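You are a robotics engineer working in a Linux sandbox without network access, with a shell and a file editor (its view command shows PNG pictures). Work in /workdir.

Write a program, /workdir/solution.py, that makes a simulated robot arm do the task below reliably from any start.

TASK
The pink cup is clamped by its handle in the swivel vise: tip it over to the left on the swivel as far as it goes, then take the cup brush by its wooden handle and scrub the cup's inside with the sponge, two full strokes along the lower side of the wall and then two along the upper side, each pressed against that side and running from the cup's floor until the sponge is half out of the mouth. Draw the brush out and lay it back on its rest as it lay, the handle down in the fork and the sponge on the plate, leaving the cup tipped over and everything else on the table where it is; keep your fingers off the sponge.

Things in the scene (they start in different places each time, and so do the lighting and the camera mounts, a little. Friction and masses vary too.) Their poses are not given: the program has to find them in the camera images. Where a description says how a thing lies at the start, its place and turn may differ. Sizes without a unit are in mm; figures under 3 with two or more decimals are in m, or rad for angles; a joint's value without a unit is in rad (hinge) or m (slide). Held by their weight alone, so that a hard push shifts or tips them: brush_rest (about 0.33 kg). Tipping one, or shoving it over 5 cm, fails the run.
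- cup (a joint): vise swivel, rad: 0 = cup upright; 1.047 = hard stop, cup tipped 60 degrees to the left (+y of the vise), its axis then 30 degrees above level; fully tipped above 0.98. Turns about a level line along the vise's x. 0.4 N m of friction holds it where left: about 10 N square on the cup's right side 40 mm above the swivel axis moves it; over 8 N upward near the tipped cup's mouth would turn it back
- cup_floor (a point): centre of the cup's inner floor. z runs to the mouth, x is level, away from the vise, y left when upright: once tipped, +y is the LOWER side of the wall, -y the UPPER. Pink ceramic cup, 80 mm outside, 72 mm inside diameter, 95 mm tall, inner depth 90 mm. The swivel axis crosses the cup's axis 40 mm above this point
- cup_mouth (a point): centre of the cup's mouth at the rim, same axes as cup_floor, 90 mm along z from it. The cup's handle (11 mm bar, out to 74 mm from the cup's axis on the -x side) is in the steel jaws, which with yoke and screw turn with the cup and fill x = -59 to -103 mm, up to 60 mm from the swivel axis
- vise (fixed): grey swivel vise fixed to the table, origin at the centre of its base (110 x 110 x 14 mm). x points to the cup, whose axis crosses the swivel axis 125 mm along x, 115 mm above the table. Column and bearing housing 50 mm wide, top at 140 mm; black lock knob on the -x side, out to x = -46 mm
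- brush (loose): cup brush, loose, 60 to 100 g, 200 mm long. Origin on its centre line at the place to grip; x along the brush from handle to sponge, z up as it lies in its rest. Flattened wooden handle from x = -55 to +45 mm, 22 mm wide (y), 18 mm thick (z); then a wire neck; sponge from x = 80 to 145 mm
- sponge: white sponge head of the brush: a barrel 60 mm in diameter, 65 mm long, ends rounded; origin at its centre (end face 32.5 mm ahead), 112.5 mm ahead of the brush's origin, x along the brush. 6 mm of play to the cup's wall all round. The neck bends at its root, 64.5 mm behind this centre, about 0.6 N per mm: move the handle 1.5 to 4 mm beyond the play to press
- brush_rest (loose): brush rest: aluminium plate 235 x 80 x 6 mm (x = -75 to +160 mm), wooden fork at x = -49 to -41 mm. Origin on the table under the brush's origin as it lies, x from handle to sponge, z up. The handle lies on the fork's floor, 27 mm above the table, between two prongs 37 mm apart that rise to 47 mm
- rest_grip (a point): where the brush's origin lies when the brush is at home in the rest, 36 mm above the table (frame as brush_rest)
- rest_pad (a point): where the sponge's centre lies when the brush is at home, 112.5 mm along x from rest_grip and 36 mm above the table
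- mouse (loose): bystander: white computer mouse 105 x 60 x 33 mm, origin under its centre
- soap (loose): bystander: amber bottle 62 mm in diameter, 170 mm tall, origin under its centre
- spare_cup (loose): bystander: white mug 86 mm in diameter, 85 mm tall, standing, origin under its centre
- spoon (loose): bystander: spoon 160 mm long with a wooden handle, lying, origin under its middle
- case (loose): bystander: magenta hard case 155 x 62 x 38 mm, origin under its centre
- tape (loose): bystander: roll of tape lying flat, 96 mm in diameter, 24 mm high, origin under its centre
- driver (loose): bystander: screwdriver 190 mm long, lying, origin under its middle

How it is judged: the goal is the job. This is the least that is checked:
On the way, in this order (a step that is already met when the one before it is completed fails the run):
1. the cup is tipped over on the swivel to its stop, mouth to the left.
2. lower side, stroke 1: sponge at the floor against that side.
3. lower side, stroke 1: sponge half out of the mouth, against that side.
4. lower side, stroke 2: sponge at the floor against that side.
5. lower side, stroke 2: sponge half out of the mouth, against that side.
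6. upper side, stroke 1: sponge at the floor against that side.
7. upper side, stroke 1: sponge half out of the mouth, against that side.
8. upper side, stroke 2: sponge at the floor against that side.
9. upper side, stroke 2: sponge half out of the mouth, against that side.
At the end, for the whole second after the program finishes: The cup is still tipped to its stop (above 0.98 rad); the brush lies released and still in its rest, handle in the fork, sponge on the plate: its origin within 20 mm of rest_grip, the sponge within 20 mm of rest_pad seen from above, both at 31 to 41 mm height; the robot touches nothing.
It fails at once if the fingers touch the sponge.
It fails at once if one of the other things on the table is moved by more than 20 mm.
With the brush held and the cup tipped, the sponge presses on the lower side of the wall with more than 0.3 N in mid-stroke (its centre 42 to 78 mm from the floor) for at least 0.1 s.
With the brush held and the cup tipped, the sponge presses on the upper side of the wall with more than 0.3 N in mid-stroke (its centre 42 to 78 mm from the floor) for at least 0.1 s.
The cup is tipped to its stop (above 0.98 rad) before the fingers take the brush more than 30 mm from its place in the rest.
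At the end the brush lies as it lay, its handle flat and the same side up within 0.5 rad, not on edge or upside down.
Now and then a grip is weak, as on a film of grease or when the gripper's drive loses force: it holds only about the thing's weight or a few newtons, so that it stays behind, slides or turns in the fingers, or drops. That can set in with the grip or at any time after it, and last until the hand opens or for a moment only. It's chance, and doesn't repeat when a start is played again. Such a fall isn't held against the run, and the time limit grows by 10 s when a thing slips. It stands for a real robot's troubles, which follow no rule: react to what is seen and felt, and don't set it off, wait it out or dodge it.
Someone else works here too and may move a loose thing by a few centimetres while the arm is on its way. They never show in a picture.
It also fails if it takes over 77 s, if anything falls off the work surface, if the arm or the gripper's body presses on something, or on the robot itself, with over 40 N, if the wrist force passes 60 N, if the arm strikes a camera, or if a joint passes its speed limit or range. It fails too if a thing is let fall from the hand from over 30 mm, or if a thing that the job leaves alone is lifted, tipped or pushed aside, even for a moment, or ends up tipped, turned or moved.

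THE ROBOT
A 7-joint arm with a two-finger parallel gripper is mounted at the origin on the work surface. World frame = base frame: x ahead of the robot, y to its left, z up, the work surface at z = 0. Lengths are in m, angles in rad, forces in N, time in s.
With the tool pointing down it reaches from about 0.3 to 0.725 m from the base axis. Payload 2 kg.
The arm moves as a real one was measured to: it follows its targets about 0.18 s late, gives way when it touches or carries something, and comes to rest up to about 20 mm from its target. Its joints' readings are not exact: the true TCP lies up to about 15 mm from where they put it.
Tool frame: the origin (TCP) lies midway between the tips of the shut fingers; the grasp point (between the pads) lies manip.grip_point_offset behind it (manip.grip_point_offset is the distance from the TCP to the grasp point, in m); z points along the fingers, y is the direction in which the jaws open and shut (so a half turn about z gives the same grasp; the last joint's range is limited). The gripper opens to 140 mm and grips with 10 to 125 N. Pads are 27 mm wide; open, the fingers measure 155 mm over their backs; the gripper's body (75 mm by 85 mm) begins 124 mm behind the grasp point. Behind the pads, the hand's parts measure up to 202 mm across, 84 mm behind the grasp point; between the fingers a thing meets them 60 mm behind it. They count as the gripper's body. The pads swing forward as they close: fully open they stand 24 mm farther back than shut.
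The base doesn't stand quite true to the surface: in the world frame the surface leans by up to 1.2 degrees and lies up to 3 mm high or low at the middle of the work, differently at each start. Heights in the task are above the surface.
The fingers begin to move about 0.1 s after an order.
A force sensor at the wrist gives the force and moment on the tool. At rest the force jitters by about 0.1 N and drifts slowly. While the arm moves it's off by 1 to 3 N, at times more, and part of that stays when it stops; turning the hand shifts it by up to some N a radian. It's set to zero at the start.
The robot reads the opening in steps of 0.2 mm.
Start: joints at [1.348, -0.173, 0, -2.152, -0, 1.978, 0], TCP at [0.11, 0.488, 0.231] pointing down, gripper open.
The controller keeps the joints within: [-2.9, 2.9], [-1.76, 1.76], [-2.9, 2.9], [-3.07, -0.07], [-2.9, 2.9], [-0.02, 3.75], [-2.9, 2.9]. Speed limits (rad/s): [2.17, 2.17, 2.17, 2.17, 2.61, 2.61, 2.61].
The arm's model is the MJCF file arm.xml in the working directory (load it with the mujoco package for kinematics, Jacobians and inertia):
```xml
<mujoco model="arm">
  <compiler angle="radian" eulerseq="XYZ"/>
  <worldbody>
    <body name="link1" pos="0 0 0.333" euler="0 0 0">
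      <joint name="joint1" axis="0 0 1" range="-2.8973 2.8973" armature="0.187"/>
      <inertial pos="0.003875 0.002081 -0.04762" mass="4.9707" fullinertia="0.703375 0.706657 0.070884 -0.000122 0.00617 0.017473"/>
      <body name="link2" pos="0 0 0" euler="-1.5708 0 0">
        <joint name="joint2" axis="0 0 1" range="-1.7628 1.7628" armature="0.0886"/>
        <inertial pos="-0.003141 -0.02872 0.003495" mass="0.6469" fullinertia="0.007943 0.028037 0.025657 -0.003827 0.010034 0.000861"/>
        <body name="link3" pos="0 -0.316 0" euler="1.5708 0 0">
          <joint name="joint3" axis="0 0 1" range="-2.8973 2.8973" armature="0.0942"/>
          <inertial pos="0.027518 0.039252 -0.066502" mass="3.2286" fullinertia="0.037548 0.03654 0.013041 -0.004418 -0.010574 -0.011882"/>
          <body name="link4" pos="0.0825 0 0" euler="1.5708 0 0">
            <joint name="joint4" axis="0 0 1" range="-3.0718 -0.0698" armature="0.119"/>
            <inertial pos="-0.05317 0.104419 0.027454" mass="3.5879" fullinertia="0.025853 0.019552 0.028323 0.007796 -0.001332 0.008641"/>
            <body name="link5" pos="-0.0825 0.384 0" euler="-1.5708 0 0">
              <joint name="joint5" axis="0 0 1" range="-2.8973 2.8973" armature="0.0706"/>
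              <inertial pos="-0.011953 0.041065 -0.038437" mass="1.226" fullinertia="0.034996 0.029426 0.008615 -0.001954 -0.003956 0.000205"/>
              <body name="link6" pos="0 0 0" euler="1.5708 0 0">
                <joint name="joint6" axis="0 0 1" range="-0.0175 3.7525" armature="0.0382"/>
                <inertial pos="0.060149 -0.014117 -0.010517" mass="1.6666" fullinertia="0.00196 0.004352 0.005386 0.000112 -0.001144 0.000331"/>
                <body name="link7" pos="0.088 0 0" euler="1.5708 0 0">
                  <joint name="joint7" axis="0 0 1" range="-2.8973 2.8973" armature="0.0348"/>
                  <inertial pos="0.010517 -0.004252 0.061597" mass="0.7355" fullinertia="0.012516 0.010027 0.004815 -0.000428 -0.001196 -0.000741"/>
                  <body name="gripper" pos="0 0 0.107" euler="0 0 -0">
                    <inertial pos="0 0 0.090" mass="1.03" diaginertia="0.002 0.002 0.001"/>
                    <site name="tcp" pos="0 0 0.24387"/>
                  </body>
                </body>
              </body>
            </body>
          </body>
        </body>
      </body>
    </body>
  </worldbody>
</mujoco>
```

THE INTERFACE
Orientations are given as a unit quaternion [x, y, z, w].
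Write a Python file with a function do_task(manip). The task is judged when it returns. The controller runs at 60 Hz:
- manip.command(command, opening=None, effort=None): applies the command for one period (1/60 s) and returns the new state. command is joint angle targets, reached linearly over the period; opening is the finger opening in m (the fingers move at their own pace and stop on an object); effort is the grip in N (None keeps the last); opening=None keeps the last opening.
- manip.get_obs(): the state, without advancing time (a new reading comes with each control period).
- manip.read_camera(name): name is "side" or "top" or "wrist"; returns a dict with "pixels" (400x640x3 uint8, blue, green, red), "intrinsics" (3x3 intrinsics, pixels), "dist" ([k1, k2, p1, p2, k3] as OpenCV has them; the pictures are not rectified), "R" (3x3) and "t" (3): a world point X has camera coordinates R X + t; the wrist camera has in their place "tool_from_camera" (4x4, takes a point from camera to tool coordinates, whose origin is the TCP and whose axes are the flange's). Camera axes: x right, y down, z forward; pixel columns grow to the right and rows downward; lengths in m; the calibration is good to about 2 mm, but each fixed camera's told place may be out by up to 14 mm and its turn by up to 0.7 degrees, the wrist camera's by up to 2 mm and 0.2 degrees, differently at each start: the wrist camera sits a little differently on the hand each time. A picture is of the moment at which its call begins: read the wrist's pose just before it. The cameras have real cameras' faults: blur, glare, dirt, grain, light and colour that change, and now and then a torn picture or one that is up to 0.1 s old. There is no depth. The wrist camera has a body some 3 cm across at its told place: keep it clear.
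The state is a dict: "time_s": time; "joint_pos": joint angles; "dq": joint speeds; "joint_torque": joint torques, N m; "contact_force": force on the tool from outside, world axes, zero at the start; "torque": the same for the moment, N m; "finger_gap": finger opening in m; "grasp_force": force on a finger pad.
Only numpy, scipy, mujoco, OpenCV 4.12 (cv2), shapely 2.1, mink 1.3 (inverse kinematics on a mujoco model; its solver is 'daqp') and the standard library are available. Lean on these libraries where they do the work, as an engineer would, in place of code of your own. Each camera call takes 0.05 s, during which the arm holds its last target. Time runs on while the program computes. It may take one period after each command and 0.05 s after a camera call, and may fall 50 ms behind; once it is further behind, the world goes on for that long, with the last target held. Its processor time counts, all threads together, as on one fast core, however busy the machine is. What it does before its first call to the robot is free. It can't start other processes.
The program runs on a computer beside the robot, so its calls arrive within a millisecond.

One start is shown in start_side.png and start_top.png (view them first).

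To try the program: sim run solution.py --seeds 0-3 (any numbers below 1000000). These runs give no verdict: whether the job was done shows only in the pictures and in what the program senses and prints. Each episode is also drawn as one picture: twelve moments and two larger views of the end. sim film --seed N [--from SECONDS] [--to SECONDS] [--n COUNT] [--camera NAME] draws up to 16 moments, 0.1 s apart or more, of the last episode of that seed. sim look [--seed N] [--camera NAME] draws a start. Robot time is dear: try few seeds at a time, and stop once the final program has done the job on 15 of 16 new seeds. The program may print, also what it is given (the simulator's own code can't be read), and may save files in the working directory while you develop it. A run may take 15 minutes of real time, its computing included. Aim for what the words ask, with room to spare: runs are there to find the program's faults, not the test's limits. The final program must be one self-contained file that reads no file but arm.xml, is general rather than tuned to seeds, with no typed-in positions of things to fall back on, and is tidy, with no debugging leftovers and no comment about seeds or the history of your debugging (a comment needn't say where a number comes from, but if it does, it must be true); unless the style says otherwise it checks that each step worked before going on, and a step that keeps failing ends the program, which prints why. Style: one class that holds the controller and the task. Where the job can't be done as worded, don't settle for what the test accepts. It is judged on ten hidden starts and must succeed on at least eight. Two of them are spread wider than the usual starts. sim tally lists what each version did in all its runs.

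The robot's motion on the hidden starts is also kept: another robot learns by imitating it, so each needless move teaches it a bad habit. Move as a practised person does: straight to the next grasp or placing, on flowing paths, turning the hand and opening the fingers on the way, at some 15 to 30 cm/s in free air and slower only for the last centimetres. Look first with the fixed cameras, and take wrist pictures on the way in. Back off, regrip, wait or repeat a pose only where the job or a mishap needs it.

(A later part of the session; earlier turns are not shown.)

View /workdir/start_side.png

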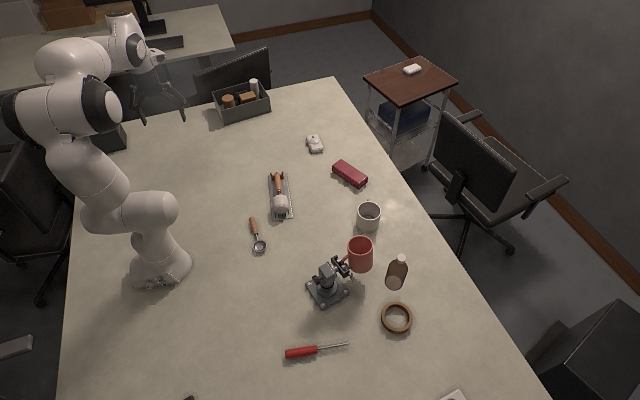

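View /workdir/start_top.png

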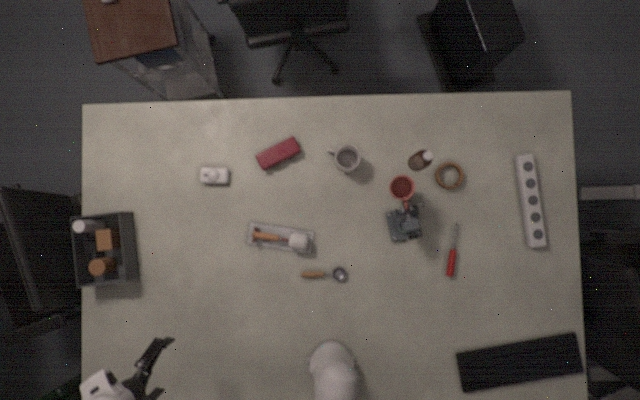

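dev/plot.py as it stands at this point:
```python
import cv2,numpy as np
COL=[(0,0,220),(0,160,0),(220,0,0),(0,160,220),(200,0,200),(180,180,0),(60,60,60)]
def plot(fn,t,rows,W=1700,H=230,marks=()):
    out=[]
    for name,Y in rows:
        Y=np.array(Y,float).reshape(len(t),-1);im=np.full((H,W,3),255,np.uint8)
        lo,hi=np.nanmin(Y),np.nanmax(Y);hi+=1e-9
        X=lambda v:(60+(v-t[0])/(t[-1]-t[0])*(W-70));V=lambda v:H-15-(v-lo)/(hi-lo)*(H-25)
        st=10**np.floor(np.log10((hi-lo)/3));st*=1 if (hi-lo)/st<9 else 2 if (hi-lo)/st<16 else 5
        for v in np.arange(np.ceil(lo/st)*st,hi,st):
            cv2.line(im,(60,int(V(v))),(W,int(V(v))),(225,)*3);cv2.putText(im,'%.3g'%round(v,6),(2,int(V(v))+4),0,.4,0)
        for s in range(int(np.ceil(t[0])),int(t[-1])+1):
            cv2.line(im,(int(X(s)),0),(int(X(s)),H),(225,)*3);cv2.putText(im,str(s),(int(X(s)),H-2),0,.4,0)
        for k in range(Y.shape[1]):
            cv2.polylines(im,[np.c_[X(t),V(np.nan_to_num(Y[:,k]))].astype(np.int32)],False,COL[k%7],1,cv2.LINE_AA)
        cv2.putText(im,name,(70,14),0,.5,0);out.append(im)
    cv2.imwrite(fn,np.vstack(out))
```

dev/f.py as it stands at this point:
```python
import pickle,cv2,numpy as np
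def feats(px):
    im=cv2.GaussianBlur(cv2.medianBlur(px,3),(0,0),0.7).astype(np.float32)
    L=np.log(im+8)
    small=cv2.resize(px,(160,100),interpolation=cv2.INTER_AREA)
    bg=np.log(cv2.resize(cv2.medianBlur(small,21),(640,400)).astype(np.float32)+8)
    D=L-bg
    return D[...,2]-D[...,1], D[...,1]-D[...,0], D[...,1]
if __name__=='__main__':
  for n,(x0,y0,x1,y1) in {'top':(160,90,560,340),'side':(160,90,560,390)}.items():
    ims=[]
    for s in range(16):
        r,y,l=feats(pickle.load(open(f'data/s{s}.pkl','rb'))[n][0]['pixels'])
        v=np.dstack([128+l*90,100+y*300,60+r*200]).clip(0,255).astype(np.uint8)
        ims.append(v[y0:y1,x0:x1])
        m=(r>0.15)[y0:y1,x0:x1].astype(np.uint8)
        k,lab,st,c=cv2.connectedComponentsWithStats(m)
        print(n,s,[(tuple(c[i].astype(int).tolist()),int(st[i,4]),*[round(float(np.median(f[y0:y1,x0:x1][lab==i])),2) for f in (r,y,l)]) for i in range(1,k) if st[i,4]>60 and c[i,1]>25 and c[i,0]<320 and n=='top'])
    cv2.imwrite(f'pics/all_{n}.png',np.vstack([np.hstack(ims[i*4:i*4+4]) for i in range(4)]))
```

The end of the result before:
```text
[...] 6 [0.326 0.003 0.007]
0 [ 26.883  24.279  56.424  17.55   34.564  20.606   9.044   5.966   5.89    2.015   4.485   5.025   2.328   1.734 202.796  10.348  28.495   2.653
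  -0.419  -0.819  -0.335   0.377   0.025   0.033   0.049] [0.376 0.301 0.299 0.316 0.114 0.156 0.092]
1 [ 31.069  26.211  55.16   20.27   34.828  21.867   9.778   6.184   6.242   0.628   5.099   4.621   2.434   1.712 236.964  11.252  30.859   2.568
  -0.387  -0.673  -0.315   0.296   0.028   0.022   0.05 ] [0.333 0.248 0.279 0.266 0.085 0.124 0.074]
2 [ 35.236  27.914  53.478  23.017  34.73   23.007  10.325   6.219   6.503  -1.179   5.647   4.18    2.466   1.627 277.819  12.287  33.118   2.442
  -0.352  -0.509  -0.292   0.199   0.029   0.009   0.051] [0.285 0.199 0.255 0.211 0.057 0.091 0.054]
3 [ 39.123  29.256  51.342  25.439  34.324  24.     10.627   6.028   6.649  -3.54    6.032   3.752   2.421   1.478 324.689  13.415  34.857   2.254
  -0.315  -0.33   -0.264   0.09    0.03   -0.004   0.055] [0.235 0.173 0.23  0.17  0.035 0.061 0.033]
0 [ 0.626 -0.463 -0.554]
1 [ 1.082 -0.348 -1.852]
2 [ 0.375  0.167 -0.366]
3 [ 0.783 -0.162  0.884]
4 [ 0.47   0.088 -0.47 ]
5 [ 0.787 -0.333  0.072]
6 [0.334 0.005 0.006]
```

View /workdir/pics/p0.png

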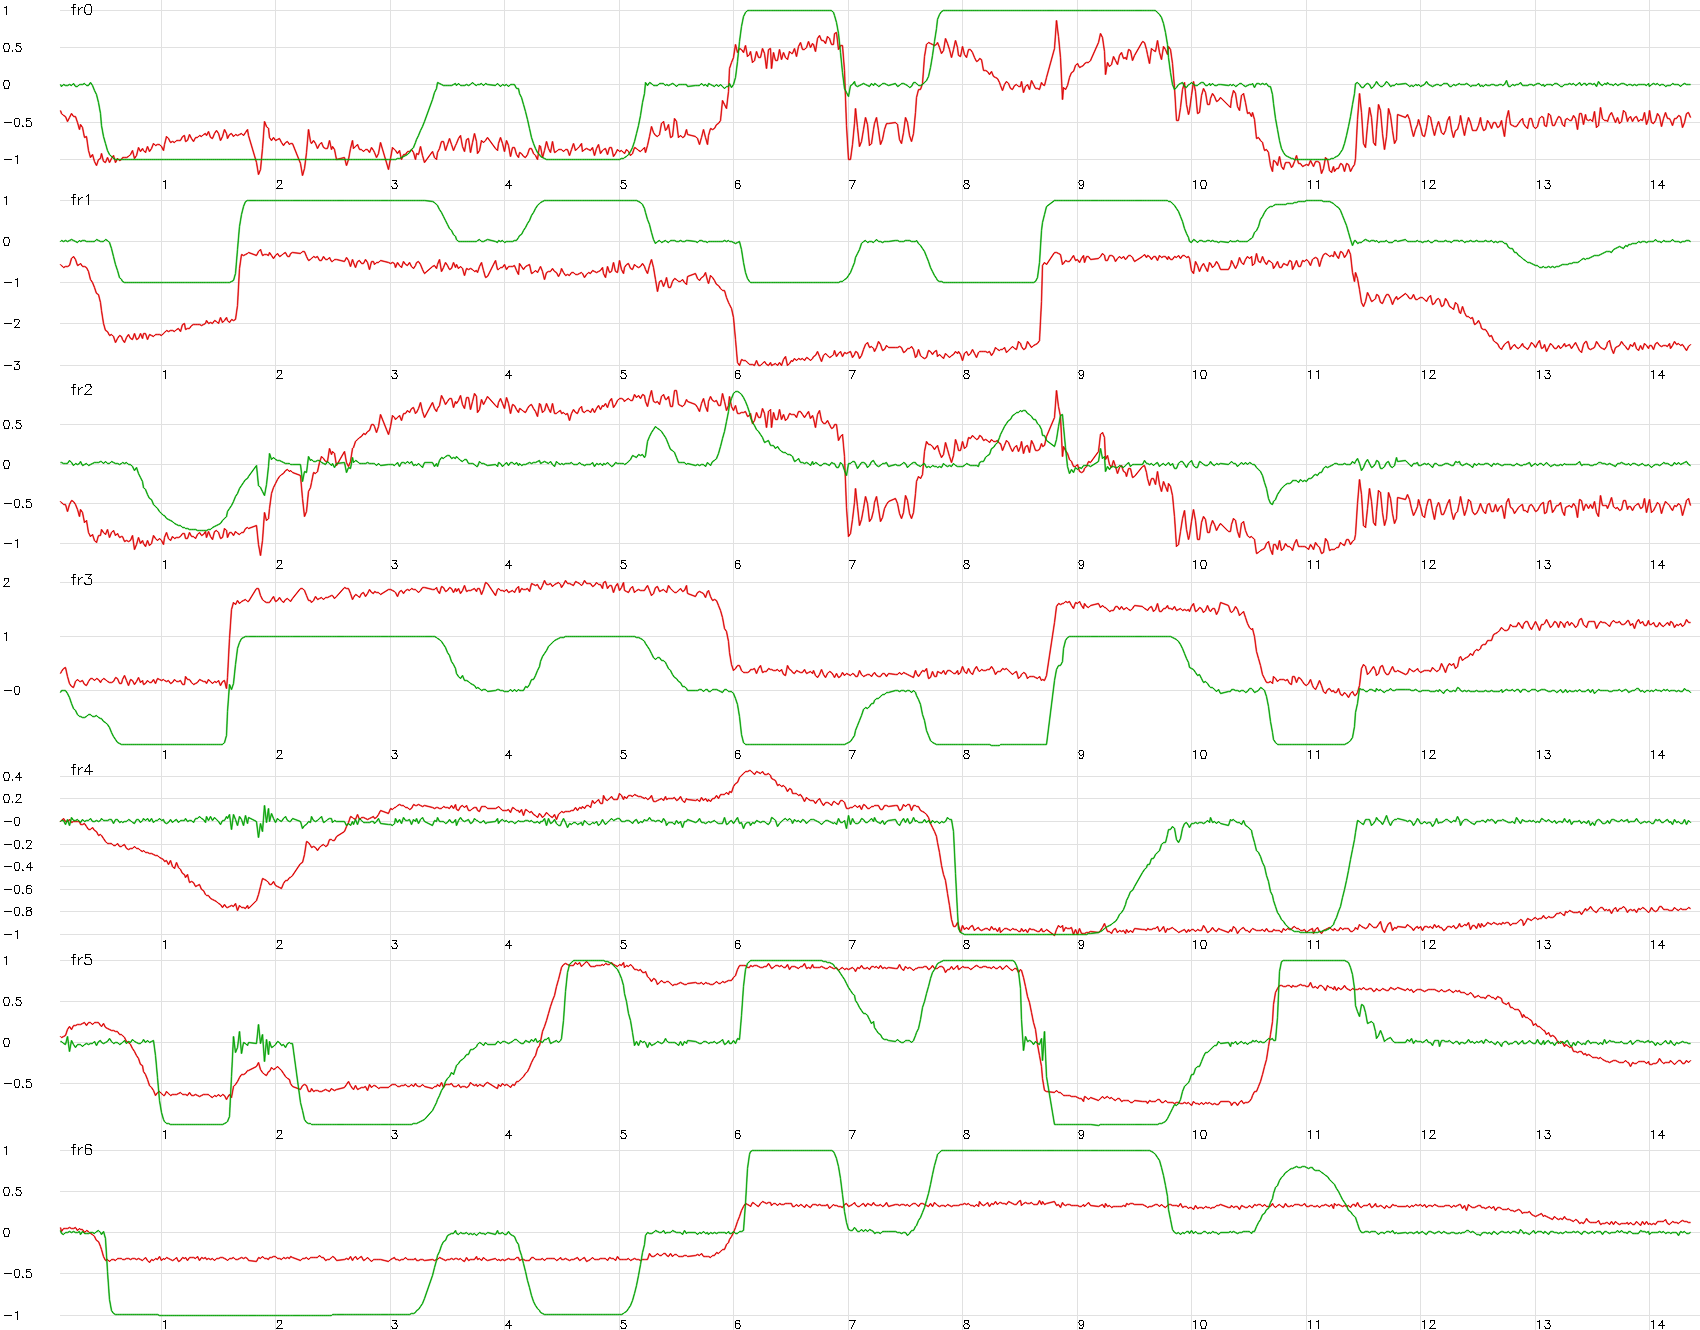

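```bash
cd /workdir; cat > dev/a3.py <<'E'
import pickle,glob,numpy as np,mujoco,sys
from scipy.signal import lfilter
np.set_printoptions(precision=3,suppress=True,linewidth=170)
m=mujoco.MjModel.from_xml_path('arm.xml');D=mujoco.MjData(m)
for k,f in enumerate(sorted(glob.glob('data/e1_*'))):
  L=pickle.load(open(f,'rb'))['log'];t=np.array([o['time_s'] for _,o in L]);c=np.array([q for q,_ in L])
  G=lambda n:np.array([o[n] for _,o in L]);q=G('joint_pos');dq=G('dq');tau=G('joint_torque')
  tt=np.arange(t[0]-1,t[-1],1/600);ti=np.ravel(np.c_[t-1/60+1e-6,t]);ci=np.stack([np.r_[c[:1],c[:-1]],c],1).reshape(-1,7)
  cf=np.array([np.interp(tt,ti,ci[:,j]) for j in range(7)]).T
  JP=[];JR=[];b=[]
  for i in range(len(t)):
        D.qpos[:]=q[i];D.qvel[:]=dq[i];mujoco.mj_forward(m,D);Jp=np.zeros((3,7));Jr=Jp.copy();mujoco.mj_jacBody(m,D,Jp,Jr,8);JP.append(Jp.T@Jp);JR.append(Jr.T@Jr);b.append(tau[i]-D.qfrc_bias)
  JP=np.array(JP);JR=np.array(JR);b=np.array(b);res=[]
  for dl in np.arange(0,.1,.01):
   for T in (1e-4,.01,.02,.03,.04,.05,.06,.08):
    a=np.exp(-1/600/T);z=lfilter([1-a],[1,-a],cf-cf[0],axis=0)+cf[0]
    e=np.array([np.interp(t-dl,tt,z[:,j]) for j in range(7)]).T-q;mv=lambda M,v:M@v[...,None]
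    A=np.concatenate([e[:,None]*np.eye(7),-dq[:,None]*np.eye(7),mv(JP,e),mv(JR,e),-mv(JP,dq),-mv(JR,dq),0*JP+np.eye(7)],2)
    x=np.linalg.lstsq(A.reshape(-1,25),b.ravel(),rcond=None)[0];res.append((np.std(A@x-b),dl,T,x))
  res.sort(key=lambda r:r[0])
  for r in res[:3]:print(*r)
E
python3 dev/a3.py
```

```text
0.19039192308187528 0.06 0.01 [ 18.204  27.196  79.665  24.382  34.711  26.229  10.428   2.695   6.35   -6.731   5.371   3.69    2.419   1.235 446.81   14.184  42.121   1.575  -0.215   0.427  -0.182
  -0.032   0.053   0.018   0.073]
0.19165103269360562 0.07 0.0001 [ 18.131  27.253  79.638  24.411  34.73   26.302  10.473   2.662   6.362  -7.281   5.37    3.68    2.411   1.233 449.746  14.169  42.13    1.553  -0.214   0.438  -0.18
  -0.037   0.053   0.018   0.074]
0.19226022090100325 0.05 0.02 [ 18.26   27.171  79.666  24.376  34.609  26.125  10.348   2.714   6.329  -5.956   5.356   3.637   2.397   1.223 444.836  14.282  41.844   1.614  -0.217   0.42   -0.182
  -0.028   0.052   0.018   0.073]
0.17348217993058437 0.06 0.01 [ 42.179  30.234  50.949  24.437  34.369  25.397  10.775   5.387   6.673  -9.17    5.152   3.707   2.35    1.212 398.087  13.968  38.153   1.728  -0.249  -0.055  -0.215
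  -0.024   0.029  -0.007   0.072]
0.1740303901433782 0.07 0.0001 [ 42.281  30.256  50.94   24.438  34.354  25.48   10.786   5.361   6.675  -9.529   5.145   3.693   2.353   1.204 401.231  14.005  38.211   1.715  -0.247  -0.044  -0.213
  -0.031   0.03   -0.008   0.072]
0.17726083549304059 0.05 0.02 [ 42.161  30.299  50.904  24.435  34.384  25.332  10.767   5.388   6.666  -8.747   5.138   3.696   2.327   1.21  395.612  13.933  37.853   1.727  -0.251  -0.063  -0.216
  -0.018   0.029  -0.006   0.071]
```

```bash
cd /workdir; cat > dev/armsim.py <<'E'
import numpy as np,mujoco,collections
KQ=np.array([40,30,50,25,35,25,10.]);KQD=np.array([4,6,5,5,3,2,1.]);KX=np.array([400]*3+[15.]*3);KXD=np.array([37]*3+[2.]*3)
class Arm:
    def __init__(s,q,delay=.05,fr=(.7,1.05,.7,.8,.5,.75,.33),bias=(-.3,-1.6,-.2,.95,-.45,.1,0)):
        s.m=mujoco.MjModel.from_xml_path('arm.xml');s.m.opt.timestep=1/600;s.m.opt.gravity[:]=0;s.m.dof_frictionloss[:]=fr;s.m.opt.noslip_iterations=3;s.m.opt.integrator=3
        s.d=mujoco.MjData(s.m);s.d.qpos[:]=q;s.buf=collections.deque([q.copy()]*(int(round(delay*600))+1));s.last=q.copy();s.bias=np.array(bias);s.t=0;s.J=np.zeros((6,7));mujoco.mj_forward(s.m,s.d);s.rng=np.random.default_rng(0);s.grip_point_offset=.0188
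    def command(s,c,opening=None,effort=None):
        for i in range(10):
            s.buf.append(s.last+(c-s.last)*(i+1)/10);s.buf.popleft();e=s.buf[0]-s.d.qpos;v=s.d.qvel
            mujoco.mj_jacBody(s.m,s.d,s.J[:3],s.J[3:],8)
            s.d.qfrc_applied[:]=KQ*e-KQD*v+s.J.T@(KX*(s.J@e)-KXD*(s.J@v))-s.bias+s.d.qfrc_bias
            mujoco.mj_step(s.m,s.d)
        s.last=np.array(c);s.t+=1/60;return s.get_obs()
    def get_obs(s): return dict(time_s=s.t,joint_pos=s.d.qpos+s.rng.normal(0,1e-5,7),dq=s.d.qvel+s.rng.normal(0,7e-4,7),contact_force=np.zeros(3),torque=np.zeros(3),finger_gap=.14,grasp_force=0)
if __name__=='__main__':
  import pickle,glob
  np.set_printoptions(precision=4,suppress=True)
  for f in sorted(glob.glob('data/e1_*')):
    L=pickle.load(open(f,'rb'))['log']
    for dl in (.0,.02,.04,.06,.08,.1):
        a=Arm(L[0][1]['joint_pos'],dl);a.t=L[0][1]['time_s']-1/60;E=[]
        for c,o in L:
            while a.t<o['time_s']-1.5/60:a.command(a.last)
            E.append(a.command(c)['joint_pos']-o['joint_pos'])
        print(dl,np.std(E,0),np.mean(E,0))
E
python3 dev/armsim.py
```

```text
0.0 [0.0339 0.0177 0.005  0.021  0.0078 0.0087 0.0369] [-0.0016 -0.0011  0.0001 -0.0025 -0.0017 -0.0005 -0.0061]
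0.02 [0.0261 0.0133 0.0051 0.0157 0.0063 0.0067 0.0277] [-0.0011 -0.0016  0.0001 -0.0026 -0.0011 -0.0005 -0.0051]
0.04 [0.0185 0.0089 0.0051 0.0104 0.0049 0.005  0.0185] [-0.0006 -0.0021  0.0001 -0.0027 -0.0006 -0.0006 -0.004 ]
0.06 [0.0112 0.005  0.0052 0.0054 0.0037 0.0036 0.0095] [-0.     -0.0025  0.0001 -0.0027 -0.     -0.0006 -0.003 ]
0.08 [0.0053 0.0033 0.0053 0.0031 0.0029 0.0032 0.0019] [ 0.0005 -0.003   0.0001 -0.0028  0.0005 -0.0006 -0.0019]
0.1 [0.0072 0.0062 0.0053 0.007  0.003  0.004  0.0092] [ 0.001  -0.0035  0.0001 -0.0029  0.001  -0.0007 -0.0009]
0.0 [0.0407 0.0212 0.0066 0.0217 0.0107 0.0073 0.0332] [-0.0031 -0.0012  0.0005 -0.003   0.0007  0.0003 -0.008 ]
0.02 [0.0316 0.0159 0.0067 0.0162 0.0092 0.0056 0.0251] [-0.0025 -0.0016  0.0005 -0.0029  0.0014  0.0001 -0.0067]
0.04 [0.0226 0.0107 0.0068 0.0109 0.0079 0.0041 0.0171] [-0.0018 -0.0019  0.0005 -0.0027  0.0021 -0.0001 -0.0053]
0.06 [0.0139 0.0059 0.0069 0.0059 0.0068 0.0029 0.0092] [-0.0012 -0.0022  0.0005 -0.0026  0.0027 -0.0003 -0.004 ]
0.08 [0.0069 0.0037 0.007  0.0034 0.006  0.0027 0.003 ] [-0.0005 -0.0026  0.0005 -0.0025  0.0034 -0.0005 -0.0027]
0.1 [0.0083 0.0072 0.0071 0.0071 0.0057 0.0036 0.008 ] [ 0.0002 -0.0029  0.0006 -0.0024  0.0041 -0.0007 -0.0014]
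```

```bash
cd /workdir; cat > dev/tune.py <<'E'
import numpy as np,mujoco,mink,collections,itertools,sys
from armsim import *
from plot import plot
from scipy.spatial.transform import Rotation as Rot
np.set_printoptions(precision=2,suppress=True,linewidth=150)
m=mujoco.MjModel.from_xml_path('arm.xml');cfg=mink.Configuration(m);q0=np.array([1.348,-.173,0,-2.152,0,1.978,0]);cfg.update(q0)
ft=mink.FrameTask('tcp','site',1,.5);pt=mink.PostureTask(m,[.001,.001,.03,.001,.001,.001,.001]);pt.set_target(q0)
T=cfg.get_transform_frame_to_world('tcp','site').as_matrix();x=np.r_[T[:3,3],np.arctan2(-T[1,0],-T[0,0]),0]
X=[x]*30
def gl(g,v):
    a=X[-1];g=np.array(g);n=max(1,int(max(np.linalg.norm((g-a)[:3])/v,np.abs(g-a)[3:].max()/.8)*60));X.extend(a+(g-a)*(i+1)/n for i in range(n))
def wait(s):X.extend([X[-1]]*int(s*60))
gl([.4,.2,.27,-1.6,0],.28);gl([.58,-.02,.24,-1.5,0],.28);a=np.array([0,-.866,-.5,0,0]);n=np.array([0,.5,-.866,0,0]);i0=len(X)
gl(X[-1]+.1*a,.08);gl(X[-1]+.02*a,.025);gl(X[-1]+.009*n,.02);wait(.3)
for k in range(4):
    if k==2:gl(X[-1]-.018*n,.04)
    gl(X[-1]-.058*a,.08);wait(.2);gl(X[-1]+.058*a,.08);wait(.2)
gl(X[-1]-.12*a,.1);gl([.45,.3,.15,-1.2,.52],.28);gl([.46,.27,.06,-1.2,.52],.1);gl([.465,.26,.03,-1.2,.52],.04);wait(1.5)
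X=np.array(X);w=np.hanning(26)[1:-1];w/=w.sum();X=np.array([np.convolve(X[:,j],w,'valid') for j in range(5)]).T
Q=[];MM=[];JJ=[]
for x in X:
    R=(Rot.from_euler('z',x[3])*Rot.from_euler('y',np.pi-x[4])).as_matrix();ft.set_target(mink.SE3.from_rotation_and_translation(mink.SO3.from_matrix(R),x[:3]))
    for _ in range(1):cfg.integrate_inplace(mink.solve_ik(cfg,[ft,pt],1,'daqp',damping=1e-6),1)
    Q.append(cfg.q.copy());D=cfg.data;mujoco.mj_forward(m,D);M=np.zeros((7,7))
    for j in range(7):mujoco.mj_mulM(m,D,M[j],np.eye(7)[j])
    J=np.zeros((6,7));mujoco.mj_jacBody(m,D,J[:3],J[3:],8);MM.append(M);JJ.append(J)
Q=np.array(Q);D=mujoco.MjData(m)
def fk(q): D.qpos[:]=q;mujoco.mj_kinematics(m,D);return D.site_xpos[0].copy()
FR=np.array([.7,1.05,.7,.8,.5,.75,.33]);B=np.array([-.3,-1.6,-.2,.95,-.45,.1,0])
def run(kp,ki,lam,v0,ff,seed,pl=False):
    r=np.random.default_rng(seed);A=Arm(q0,.083,FR*r.uniform(.8,1.2,7),B+r.normal(0,.2,7));I=B.copy();o=A.get_obs();E=[];C=[]
    for i in range(7,len(Q)):
        J=JJ[i];K=np.diag(KQ)+J.T@(KX[:,None]*J);Dm=np.diag(KQD)+J.T@(KXD[:,None]*J)
        v=(Q[i]-Q[i-1])*60;acc=(Q[i]-2*Q[i-1]+Q[i-2])*3600;e=Q[i-6]-o['joint_pos']
        I+=ki*K@e/60
        c=Q[i]+kp*e+np.linalg.solve(K,MM[i]@acc+Dm@v+ff*FR*np.tanh((v+lam*e)/v0)+I)
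        E.append((fk(Q[i-6])-fk(o['joint_pos']))*1e3);C.append(c-Q[i]);o=A.command(c)
    E=np.array(E)
    if pl:plot('pics/p0.png',np.arange(len(E))/60,[('e',E),('c',C),('v',np.diff(Q,axis=0)[6:]*60)],H=300)
    return np.sqrt((E[i0+30:]**2).sum(1).mean()),np.linalg.norm(E[i0+30:],axis=1).max(),np.linalg.norm(E,axis=1).max()
if len(sys.argv)>1: print(run(*map(float,sys.argv[1:]),0,True))
else:
  res=[(np.mean([run(*p,s) for s in range(2)],0),p) for p in itertools.product([0,.4,.8],[1.5,3],[0,2,5],[.008,.025],[.8,1.])]
  for r in sorted(res,key=lambda r:r[0][0])[:20]:print(r)
E
time python3 dev/tune.py
```

```text
(array([0.85, 2.55, 2.55]), (0.4, 1.5, 5, 0.008, 1.0))
(array([0.86, 2.53, 2.53]), (0.4, 1.5, 2, 0.008, 1.0))
(array([0.88, 2.5 , 2.5 ]), (0.4, 1.5, 0, 0.008, 1.0))
(array([0.91, 2.9 , 2.9 ]), (0.4, 3, 5, 0.008, 1.0))
(array([0.93, 2.81, 2.81]), (0.4, 3, 2, 0.008, 1.0))
(array([0.95, 2.76, 2.76]), (0.4, 3, 0, 0.008, 1.0))
(array([0.95, 2.71, 2.71]), (0.8, 1.5, 5, 0.008, 1.0))
(array([0.96, 2.71, 2.71]), (0.8, 1.5, 2, 0.008, 1.0))
(array([0.99, 2.7 , 2.7 ]), (0.8, 1.5, 0, 0.008, 1.0))
(array([1.02, 2.63, 2.64]), (0, 1.5, 5, 0.008, 1.0))
(array([1.06, 2.62, 2.64]), (0, 1.5, 2, 0.008, 1.0))
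(array([1.07, 3.07, 3.07]), (0.4, 1.5, 5, 0.025, 1.0))
(array([1.08, 2.64, 2.66]), (0, 1.5, 0, 0.008, 1.0))
(array([1.1, 3.2, 3.2]), (0, 3, 5, 0.008, 1.0))
(array([1.12, 3.2 , 3.2 ]), (0.4, 1.5, 2, 0.025, 1.0))
(array([1.13, 3.17, 3.17]), (0.8, 3, 5, 0.008, 1.0))
(array([1.13, 3.17, 3.17]), (0.8, 3, 2, 0.008, 1.0))
(array([1.14, 3.14, 3.14]), (0, 3, 2, 0.008, 1.0))
(array([1.15, 3.18, 3.18]), (0.8, 3, 0, 0.008, 1.0))
(array([1.17, 3.55, 3.55]), (0.4, 3, 5, 0.025, 1.0))

real	0m38.517s
user	0m38.845s
sys	0m0.128s
```

```bash
cd /workdir; cat > dev/vis.py <<'E'
from collections import deque
from types import SimpleNamespace

import cv2
import mink
import mujoco
import numpy as np
from scipy.spatial import ConvexHull
from scipy.spatial.transform import Rotation

# ---------------------------------------------------------------- shapes
# A pose is [x, y, z, yaw, pitch, roll]. A model is a list of convex parts.

RED, WOOD, GREY = range(3)            # picture channels in which an outline shows
CONTRAST = np.array([0.025, 0.03, 0.04])  # slope per pixel of a clear edge, by channel


def frame(pose):
    T = np.eye(4)
    T[:3, :3] = Rotation.from_euler("ZYX", pose[3:6]).as_matrix()
    T[:3, 3] = pose[:3]
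    return T


def pose_of(T):
    return np.r_[T[:3, 3], Rotation.from_matrix(T[:3, :3]).as_euler("ZYX")]


def apply(T, points):
    return points @ T[:3, :3].T + T[:3, 3]


def wrap(angle):
    return (angle + np.pi) % (2 * np.pi) - np.pi


def grid(xs, ys, zs):
    """All combinations of the coordinates, given in mm, as points in m."""
    return np.array(np.meshgrid(xs, ys, zs), float).reshape(3, -1).T / 1000


def turned(profile, axis, sides=24, flat=1.0):
    """Points of a round body with the (station, radius) profile in mm, along axis x or z."""
    a = np.arange(sides) * 2 * np.pi / sides
    points = np.vstack([np.c_[r * np.cos(a), flat * r * np.sin(a), np.full(sides, s)]
                        for s, r in profile]) / 1000
    return points if axis == "z" else points[:, [2, 0, 1]]


def part(points, channel=None, sign=1, solid=True):
    """sign: +1 if the part is higher than its surroundings in the channel, -1 lower, 0 either.
    A part without a channel only hides others; one that is not solid hides nothing."""
    faces = np.unique(ConvexHull(points).equations.round(6), axis=0) if solid else None
    return SimpleNamespace(points=points, channel=channel, sign=sign, faces=faces)


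# The cup's and the vise's origin is where the swivel axis crosses the cup's axis.
CUP = [part(turned([(-45, 40), (50, 40)], "z", 32), RED),
       part(turned([(52, 36)], "z", 32) - [0, 0, 0.002], GREY, -1, solid=False),
       part(grid([-103, -59], [-45, 45], [-30, 30])),
       part(grid([-74, -40], [-6, 6], [-30, 35]))]
VISE = [part(grid([-180, -70], [-55, 55], [-115, -101]), GREY, -1),
        part(grid([-150, -100], [-25, 25], [-101, 25])),
        part(grid([-171, -150], [-17, 17], [-17, 17]))]
BRUSH = [part(turned([(-55, 4), (-52, 8.5), (-46, 11), (38, 11), (43, 9.5), (45, 7)], "x", 12, 9 / 11), WOOD),
         part(turned([(53, 3), (79, 3)], "x", 8), RED),
         part(turned([(80, 16), (83, 24), (88, 28.5), (94, 30), (131, 30), (137, 28.5), (142, 24), (145, 16)],
                     "x", 16), GREY, 0)]
# The rest's origin is rest_grip.
REST = [part(grid([-75, 160], [-40, 40], [-33, -30]), GREY, 0),
        part(grid([-49, -41], [18.5, 25], [-30, 11]), WOOD),
        part(grid([-49, -41], [-25, -18.5], [-30, 11]), WOOD),
        part(grid([-49, -41], [-25, 25], [-30, -9]), WOOD)]


def finger_model(gap):
    parts = []
    for side in (-1, 1):
        y, back = 500 * gap, 24 * (gap / 0.14) ** 2
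        parts.append(part(grid([-14, 14], [side * y, side * (y + 9)], [-back, -back - 70])))
        parts.append(part(np.vstack([grid([-20, 20], [side * y, side * (y + 36)], [-back - 58]),
                                     grid([-20, 20], [side * 5, side * 72], [-150])])))
    return parts


# ---------------------------------------------------------------- vision

def make_view(shot, tool=None):
    """A rectified picture, its colours taken relative to the table's, and its projection."""
    K = np.array(shot["intrinsics"], float)
    pixels = cv2.undistort(shot["pixels"], K, np.array(shot["dist"], float))
    small = cv2.resize(pixels, (160, 100), interpolation=cv2.INTER_AREA)
    if tool is None:
        T = np.eye(4)
        T[:3, :3], T[:3, 3] = shot["R"], shot["t"]
        table = cv2.resize(cv2.medianBlur(small, 21), pixels.shape[1::-1])
    else:
        T = np.linalg.inv(tool @ shot["tool_from_camera"])
        table = np.median(small[:70].reshape(-1, 3), axis=0)
    soft = cv2.GaussianBlur(pixels.astype(np.float32), (0, 0), 1.0)
    relative = (soft + 4) / (table.astype(np.float32) + 4)
    mix = np.array([[0, -1, 1], [-1, 0, 1], [0.25, 0.5, 0.25]], np.float32)
    return SimpleNamespace(image=cv2.transform(relative, mix), P=K @ T[:3], eye=np.linalg.inv(T)[:3, 3],
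                           screens=[], pixels=pixels)


def project(view, points):
    h = points @ view.P[:, :3].T + view.P[:, 3]
    return h[..., :2] / np.maximum(h[..., 2:], 1e-3)


def sample(view, uv):
    uv = uv.astype(np.float32)
    return cv2.remap(view.image, uv, None, cv2.INTER_LINEAR, borderMode=cv2.BORDER_REPLICATE)


def hidden(points, eye, faces, margin):
    """Which of the points have the convex body between them and the eye."""
    height = points @ faces[:, :3].T + faces[:, 3] - margin
    slope = (eye - points) @ faces[:, :3].T
    cross = -height / np.where(np.abs(slope) < 1e-9, 1e-9, slope)
    enter = np.where(slope < 0, cross, 0).max(axis=1)
    leave = np.where(slope >= 0, cross, 1).min(axis=1)
    return np.maximum(enter, 0) < leave


def outline(view, model, T, screens, spacing):
    """Visible points of the parts' outlines: model point, outward normal, channel, sign."""
    rows = []
    for index, p in enumerate(model):
        if p.channel is None:
            continue
        uv = project(view, apply(T, p.points))
        hull = cv2.convexHull(uv.astype(np.float32), returnPoints=False).ravel()
        after = np.roll(hull, -1)
        step = uv[after] - uv[hull]
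        length = np.linalg.norm(step, axis=1) + 1e-9
        ends = np.cumsum(length)
        at = np.arange(0.5, 200) * max(spacing, ends[-1] / 120)
        at = at[at < ends[-1]]
        k = np.searchsorted(ends, at)
        share = 1 - (ends[k] - at)[:, None] / length[k, None]
        points = p.points[hull[k]] * (1 - share) + p.points[after[k]] * share
        normal = step[k][:, ::-1] * [1, -1] / length[k, None]
        rows.append(np.c_[points, normal, np.tile([p.channel, p.sign, index], (len(k), 1))])
    rows = np.vstack(rows)
    world = apply(T, rows[:, :3])
    uv = project(view, world)
    keep = np.all((uv > 4) & (uv < np.array(view.image.shape[1::-1]) - 5), axis=1)
    for parts, place in [(model, T), *screens, *view.screens]:
        inverse = np.linalg.inv(place)
        points, eye = apply(inverse, world), apply(inverse, view.eye)
        for index, p in enumerate(parts):
            if p.faces is not None:
                test = keep & (rows[:, 7] != index) if parts is model else keep.copy()
                keep[test] = ~hidden(points[test], eye, p.faces, -0.0005 if parts is model else 0.002)
    return rows[keep]


def find_edges(view, rows, uv, reach):
    """Offset along each normal to the best edge within reach pixels, and how clear it is (0 to 1)."""
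    steps = np.arange(-reach - 2, reach + 3)
    channel, sign, each = rows[:, 5].astype(int), rows[:, 6:7], np.arange(len(rows))
    normal = rows[:, None, 3:5]
    line = uv[:, None] + steps[:, None] * normal
    along = 1.2 * normal[..., ::-1] * [1, -1]
    profile = (sample(view, line + along) + sample(view, line - along))[each, :, channel] / 2
    fall = (profile[:, :-2] - profile[:, 2:]) / 2 / CONTRAST[channel, None]
    fall = np.where(sign == 0, np.abs(fall), sign * fall)
    left, mid, right = fall[:, :-2], fall[:, 1:-1], fall[:, 2:]
    merit = np.where((mid >= left) & (mid > right), np.sqrt(mid.clip(0)), 0)
    merit = merit * np.exp(-0.5 * (steps[2:-2] / reach) ** 2)
    best = each, merit.argmax(axis=1)
    bend = np.minimum(left[best] - 2 * mid[best] + right[best], -1e-6)
    offset = steps[2:-2][best[1]] + (0.5 * (left[best] - right[best]) / bend).clip(-0.5, 0.5)
    return offset, np.where(merit[best] > 0, np.tanh(mid[best].clip(0)) ** 2, 0)


def fit(view, bodies, guess, slack, reaches, screens=(), spacing=4):
    """Fit outlines to the picture's edges, starting from the guessed pose.

    bodies: (model, function from the pose to the model's frame) pairs; slack: how far each
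    pose value may be out. Returns the pose and the share of the outline that lies on an edge.
    """
    pose, slack = np.array(guess, float), np.array(slack, float)
    free = np.flatnonzero(slack)
    nudges = np.vstack([np.zeros(len(pose)), 1e-4 * np.eye(len(pose))[free]])
    for reach in reaches:
        places = [(model, place(pose)) for model, place in bodies]
        found = [outline(view, model, T, [*screens, *(b for b in places if b[0] is not model)], spacing)
                 for model, T in places]
        rows = np.vstack(found)
        if len(rows) < 12:
            return SimpleNamespace(pose=np.array(guess, float), match=0.0, support=0.0)
        uv = np.array([project(view, np.vstack([apply(place(pose + d), r[:, :3])
                                                for (_, place), r in zip(bodies, found)])) for d in nudges])
        offset, clear = find_edges(view, rows, uv[0], reach)
        J = np.sum((uv[1:] - uv[0]) * rows[:, 3:5], axis=2).T / 1e-4
        step, prior = np.zeros(len(free)), 4 / slack[free] ** 2
        for scale in np.geomspace(reach, max(0.7, reach / 6), 5):
            weight = clear / (1 + ((offset - J @ step) / scale) ** 2) ** 2
            step = np.linalg.solve(J.T * weight @ J + np.diag(prior),
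                                   J.T @ (weight * offset) + prior * (guess - pose)[free])
        pose[free] += step
    hits = clear * np.exp(-0.5 * (offset - J @ step) ** 2)
    return SimpleNamespace(pose=pose, match=hits.mean(), support=hits.sum(), rows=rows, uv=uv[0], off=offset, clear=clear)


def ramp(value, zero, one):
    return np.clip((value - zero) / (one - zero), 0, 1)


def likeness(view, kind, points):
    """How pink, wooden or dark (0 to 1) the picture is at a 2-D array of world points."""
    red, wood, grey = np.moveaxis(sample(view, project(view, points)), -1, 0)
    if kind == "dark":
        return ramp(grey, 0.9, 0.55)
    red, yellow = red / (grey + 0.05), (wood - red) / (grey + 0.05)
    if kind == "pink":
        return ramp(red, 0.08, 0.22) * ramp(yellow / (np.abs(red) + 0.05), 0.7, 0.35) * ramp(yellow, -0.12, -0.04)
    return ramp(red, 0.03, 0.11) * ramp(yellow, 0.03, 0.1) * ramp(red, 0.6, 0.4)


# Colour patterns for the first search: (kind, weight, points).
CUP_PATTERN = [("pink", 1, turned([(-35, 33), (45, 33)], "z", 12)),
               ("pink", -1, turned([(5, 62)], "z", 12)),
               ("dark", 1, grid([-170, -125, -80], [-45, 0, 45], [-101])),
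               ("dark", 0.5, grid([-140, -110, -80], [0], [10])),
               ("dark", -0.5, grid([-170, -125, -80], [-72, 72], [-115]))]
HANDLE_PATTERN = [("wood", 1, grid(np.linspace(-45, 45, 10), [-5, 5], [3])),
                  ("wood", -1, np.vstack([grid([-25, 0, 25], [-24, 24], [0]), grid([-68, 68], [0], [0])]))]


def search(view, pattern, height, centre, radius, count):
    """The best few level poses of a colour pattern within radius of centre."""
    span = np.arange(-radius, radius, 0.004)
    x, y = np.meshgrid(centre[0] + span, centre[1] + span)
    points = np.dstack([x, y, np.full_like(x, height)])
    uv = project(view, points)
    inside = np.all((uv > 0) & (uv < view.image.shape[1::-1]), axis=2)
    density = cv2.GaussianBlur(likeness(view, pattern[0][0], points) * inside, (0, 0), 4)
    peaks = (density == cv2.dilate(density, np.ones((7, 7)))) & (density > 0.1)
    results = []
    for x, y, _ in points[peaks][np.argsort(-density[peaks])[:24]]:
        best = np.array([x, y, 0])
        for d, turns in ((0.012, np.arange(-np.pi, np.pi, 0.2)), (0.008, [-0.1, 0, 0.1]),
                         (0.004, [-0.05, 0, 0.05]), (0.002, [-0.03, 0, 0.03])):
            trials = best + np.array(np.meshgrid([-d, 0, d], [-d, 0, d], turns)).reshape(3, -1).T
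            c, s = np.cos(trials[:, 2:]), np.sin(trials[:, 2:])
            score = sum(weight * likeness(view, kind, np.dstack(
                [trials[:, :1] + c * p[:, 0] - s * p[:, 1], trials[:, 1:2] + s * p[:, 0] + c * p[:, 1],
                 0 * c + height + p[:, 2]])).mean(axis=1) for kind, weight, p in pattern)
            best = trials[score.argmax()]
        if all(np.linalg.norm(best[:2] - other[:2]) > 0.02 for _, other in results):
            results.append((score.max(), np.array([*best[:2], height, wrap(best[2]), 0, 0])))
    return sorted(results, key=lambda r: -r[0])[:count]
E
cat > dev/t1.py <<'E'
from vis import *
import pickle,time
np.set_printoptions(precision=3,suppress=True,linewidth=170)
def draw(v,f,z=3,W=130):
    c=f.uv.mean(0).astype(int);im=cv2.warpAffine(v.pixels,np.array([[z,0,(W/2-c[0])*z],[0,z,(W/2-c[1])*z]],float),(W*z,W*z),flags=cv2.INTER_CUBIC)
    for u in f.uv: cv2.circle(im,tuple(np.round((u-c+W/2)*z).astype(int).tolist()),1,(0,255,0),-1)
    return im
if __name__=='__main__':
  ims=[]
  for s in range(16):
    d=pickle.load(open(f'data/s{s}.pkl','rb'));t=time.time()
    for n in('top','side'):
        v=make_view(d[n][0])
        c=search(v,CUP_PATTERN,.115,(.5,0),.52,3)
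        F=[(sc,fit(v,[(CUP,frame),(VISE,frame)],p,[.02,.02,0,.2,0,0],[5,3,2],spacing=3)) for sc,p in c[:2]]
        print(s,n,[(round(float(sc),2),round(f.match,2)) for sc,f in F],F[0][1].pose[[0,1,3]],end=' | ');f0=F[0][1]
        F=[]
        for sc,p in search(v,HANDLE_PATTERN,.036,(.5,0),.52,4):
            for fl in (0,np.pi):
                g=p.copy();g[3]=wrap(g[3]+fl);g[:2]+=.005*np.array([np.cos(g[3]),np.sin(g[3])])
                F.append((sc,fit(v,[(BRUSH,frame),(REST,frame)],g,[.01,.01,0,.1,0,0],[4,2,2],spacing=3)))
        F.sort(key=lambda a:-a[1].match-.3*a[0])
        print([(round(float(sc),2),round(f.match,2)) for sc,f in F[:3]],F[0][1].pose[[0,1,3]],round(time.time()-t,2))
        if s<10: ims+=[draw(v,f0,3,110),draw(v,F[0][1],3,110)]
  cv2.imwrite('pics/z.png',np.vstack([np.hstack(ims[i*4:i*4+4]) for i in range(5)]))
E
OMP_NUM_THREADS=1 python3 dev/t1.py | sed 's/np.float64//g'
```

View /workdir/pics/z.png

```text
0 top [(1.59, (0.43)), (1.13, (0.16))] [ 0.548 -0.313  2.171] | [(0.62, (0.2)), (0.74, (0.14)), (0.74, (0.14))] [ 0.625 -0.359  3.053] 0.24
0 side [(1.86, (0.62)), (1.35, (0.18))] [ 0.53  -0.322 -0.177] | [(0.79, (0.47)), (0.79, (0.26)), (0.69, (0.24))] [ 0.436  0.319 -1.161] 0.41
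1 top [(2.07, (0.72)), (1.08, (0.14))] [ 0.626 -0.151  0.241] | [(0.93, (0.35)), (0.93, (0.21)), (0.74, (0.17))] [ 0.398  0.346 -1.182] 0.12
1 side [(2.01, (0.84)), (1.14, (0.19))] [ 0.635 -0.183  0.219] | [(0.84, (0.56)), (0.84, (0.26)), (0.69, (0.16))] [ 0.409  0.316 -1.199] 0.23
2 top [(1.96, (0.61)), (1.27, (0.16))] [ 0.451 -0.304 -0.183] | [(0.95, (0.43)), (0.95, (0.22)), (0.79, (0.19))] [ 0.586  0.19  -1.948] 0.12
2 side [(1.84, (0.72)), (1.32, (0.15))] [ 0.456 -0.301 -0.191] | [(0.82, (0.7)), (0.82, (0.32)), (0.72, (0.18))] [ 0.591  0.203 -1.947] 0.23
3 top [(1.94, (0.7)), (1.22, (0.21))] [ 0.526 -0.301  0.032] | [(0.94, (0.38)), (0.94, (0.23)), (0.79, (0.18))] [ 0.406  0.3   -1.322] 0.11
3 side [(1.83, (0.78)), (1.33, (0.16))] [ 0.529 -0.296  0.074] | [(0.86, (0.57)), (0.86, (0.28)), (0.8, (0.2))] [ 0.412  0.291 -1.332] 0.23
4 top [(1.83, (0.58)), (1.49, (0.17))] [ 0.612 -0.114 -0.165] | [(0.97, (0.36)), (0.97, (0.2)), (0.74, (0.17))] [ 0.609  0.351 -1.357] 0.14
4 side [(1.46, (0.73)), (1.38, (0.16))] [ 0.608 -0.13  -0.206] | [(0.92, (0.66)), (0.92, (0.31)), (0.88, (0.21))] [ 0.604  0.343 -1.385] 0.29
5 top [(2.05, (0.76)), (1.25, (0.23))] [ 0.696 -0.089  0.161] | [(0.87, (0.39)), (0.87, (0.26)), (0.68, (0.15))] [ 0.392  0.188 -1.171] 0.1
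5 side [(1.72, (0.78)), (1.24, (0.35))] [ 0.695 -0.087  0.151] | [(0.94, (0.36)), (0.94, (0.19)), (0.75, (0.18))] [ 0.384  0.196 -1.202] 0.21
6 top [(1.93, (0.62)), (1.27, (0.1))] [ 0.564 -0.22   0.015] | [(0.94, (0.44)), (0.94, (0.23)), (0.74, (0.18))] [ 0.459  0.306 -1.318] 0.11
6 side [(1.73, (0.7)), (1.2, (0.11))] [ 0.573 -0.209 -0.032] | [(0.73, (0.46)), (0.73, (0.3)), (0.83, (0.25))] [ 0.475  0.323 -1.475] 0.24
7 top [(2.0, (0.55)), (1.34, (0.16))] [ 0.67  -0.183  0.227] | [(0.93, (0.37)), (0.93, (0.21)), (0.8, (0.2))] [ 0.457  0.194 -1.346] 0.11
7 side [(1.68, (0.59)), (1.09, (0.25))] [ 0.663 -0.174  0.06 ] | [(0.78, (0.53)), (0.78, (0.27)), (0.88, (0.23))] [ 0.448  0.209 -1.361] 0.22
8 top [(2.1, (0.67)), (1.28, (0.07))] [ 0.493 -0.209  0.198] | [(0.99, (0.46)), (0.99, (0.25)), (0.8, (0.18))] [ 0.505  0.16  -1.935] 0.12
8 side [(1.88, (0.68)), (1.23, (0.07))] [ 0.49  -0.22   0.168] | [(0.89, (0.53)), (0.89, (0.25)), (0.76, (0.2))] [ 0.5    0.145 -1.938] 0.23
9 top [(1.96, (0.6)), (1.21, (0.13))] [ 0.679 -0.133  0.195] | [(0.81, (0.37)), (0.81, (0.2)), (0.71, (0.17))] [ 0.614  0.203 -2.171] 0.12
9 side [(1.77, (0.74)), (1.24, (0.12))] [ 0.654 -0.136  0.154] | [(0.81, (0.51)), (0.81, (0.28)), (0.64, (0.17))] [ 0.585  0.205 -2.221] 0.22
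10 top [(2.09, (0.71)), (1.26, (0.06))] [ 0.675 -0.112 -0.159] | [(0.89, (0.45)), (0.89, (0.27)), (0.79, (0.2))] [ 0.462  0.269 -1.661] 0.1
10 side [(1.55, (0.76)), (1.38, (0.11))] [ 0.667 -0.099 -0.17 ] | [(0.89, (0.49)), (0.89, (0.25)), (0.77, (0.18))] [ 0.455  0.293 -1.642] 0.2
11 top [(1.79, (0.61)), (1.02, (0.11))] [ 0.566 -0.314 -0.227] | [(0.92, (0.51)), (0.92, (0.28)), (0.5, (0.11))] [ 0.612  0.157 -1.757] 0.1
11 side [(1.97, (0.82)), (1.19, (0.19))] [ 0.585 -0.309 -0.201] | [(0.81, (0.73)), (0.81, (0.33)), (0.91, (0.17))] [ 0.631  0.163 -1.758] 0.22
12 top [(1.97, (0.53)), (1.31, (0.14))] [ 0.556 -0.033 -0.455] | [(0.97, (0.42)), (0.97, (0.27)), (0.75, (0.13))] [ 0.505  0.305 -1.27 ] 0.11
12 side [(1.23, (0.77)), (0.93, (0.3))] [ 0.549 -0.037 -0.105] | [(0.83, (0.63)), (0.83, (0.29)), (0.79, (0.14))] [ 0.491  0.297 -1.265] 0.22
13 top [(1.74, (0.7)), (1.01, (0.12))] [ 0.714 -0.168 -0.131] | [(0.84, (0.43)), (0.84, (0.33)), (0.69, (0.16))] [ 0.693  0.251 -1.476] 0.1
13 side [(1.62, (0.79)), (1.22, (0.23))] [ 0.69 -0.18 -0.11] | [(0.9, (0.52)), (0.9, (0.34)), (0.76, (0.15))] [ 0.668  0.238 -1.466] 0.19
14 top [(1.91, (0.54)), (1.29, (0.16))] [ 0.678 -0.171 -0.241] | [(0.94, (0.46)), (0.94, (0.25)), (0.73, (0.16))] [ 0.54   0.307 -1.161] 0.1
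14 side [(1.75, (0.71)), (1.35, (0.24))] [ 0.674 -0.191  0.224] | [(0.82, (0.64)), (0.82, (0.29)), (0.76, (0.16))] [ 0.54   0.279 -1.15 ] 0.2
15 top [(2.19, (0.52)), (1.27, (0.13))] [ 0.699 -0.095 -0.32 ] | [(1.0, (0.49)), (1.0, (0.28)), (0.75, (0.16))] [ 0.354  0.322 -1.442] 0.1
15 side [(1.72, (0.79)), (1.14, (0.28))] [ 0.69  -0.108 -0.25 ] | [(0.78, (0.68)), (0.78, (0.33)), (0.8, (0.16))] [ 0.352  0.313 -1.419] 0.2
```

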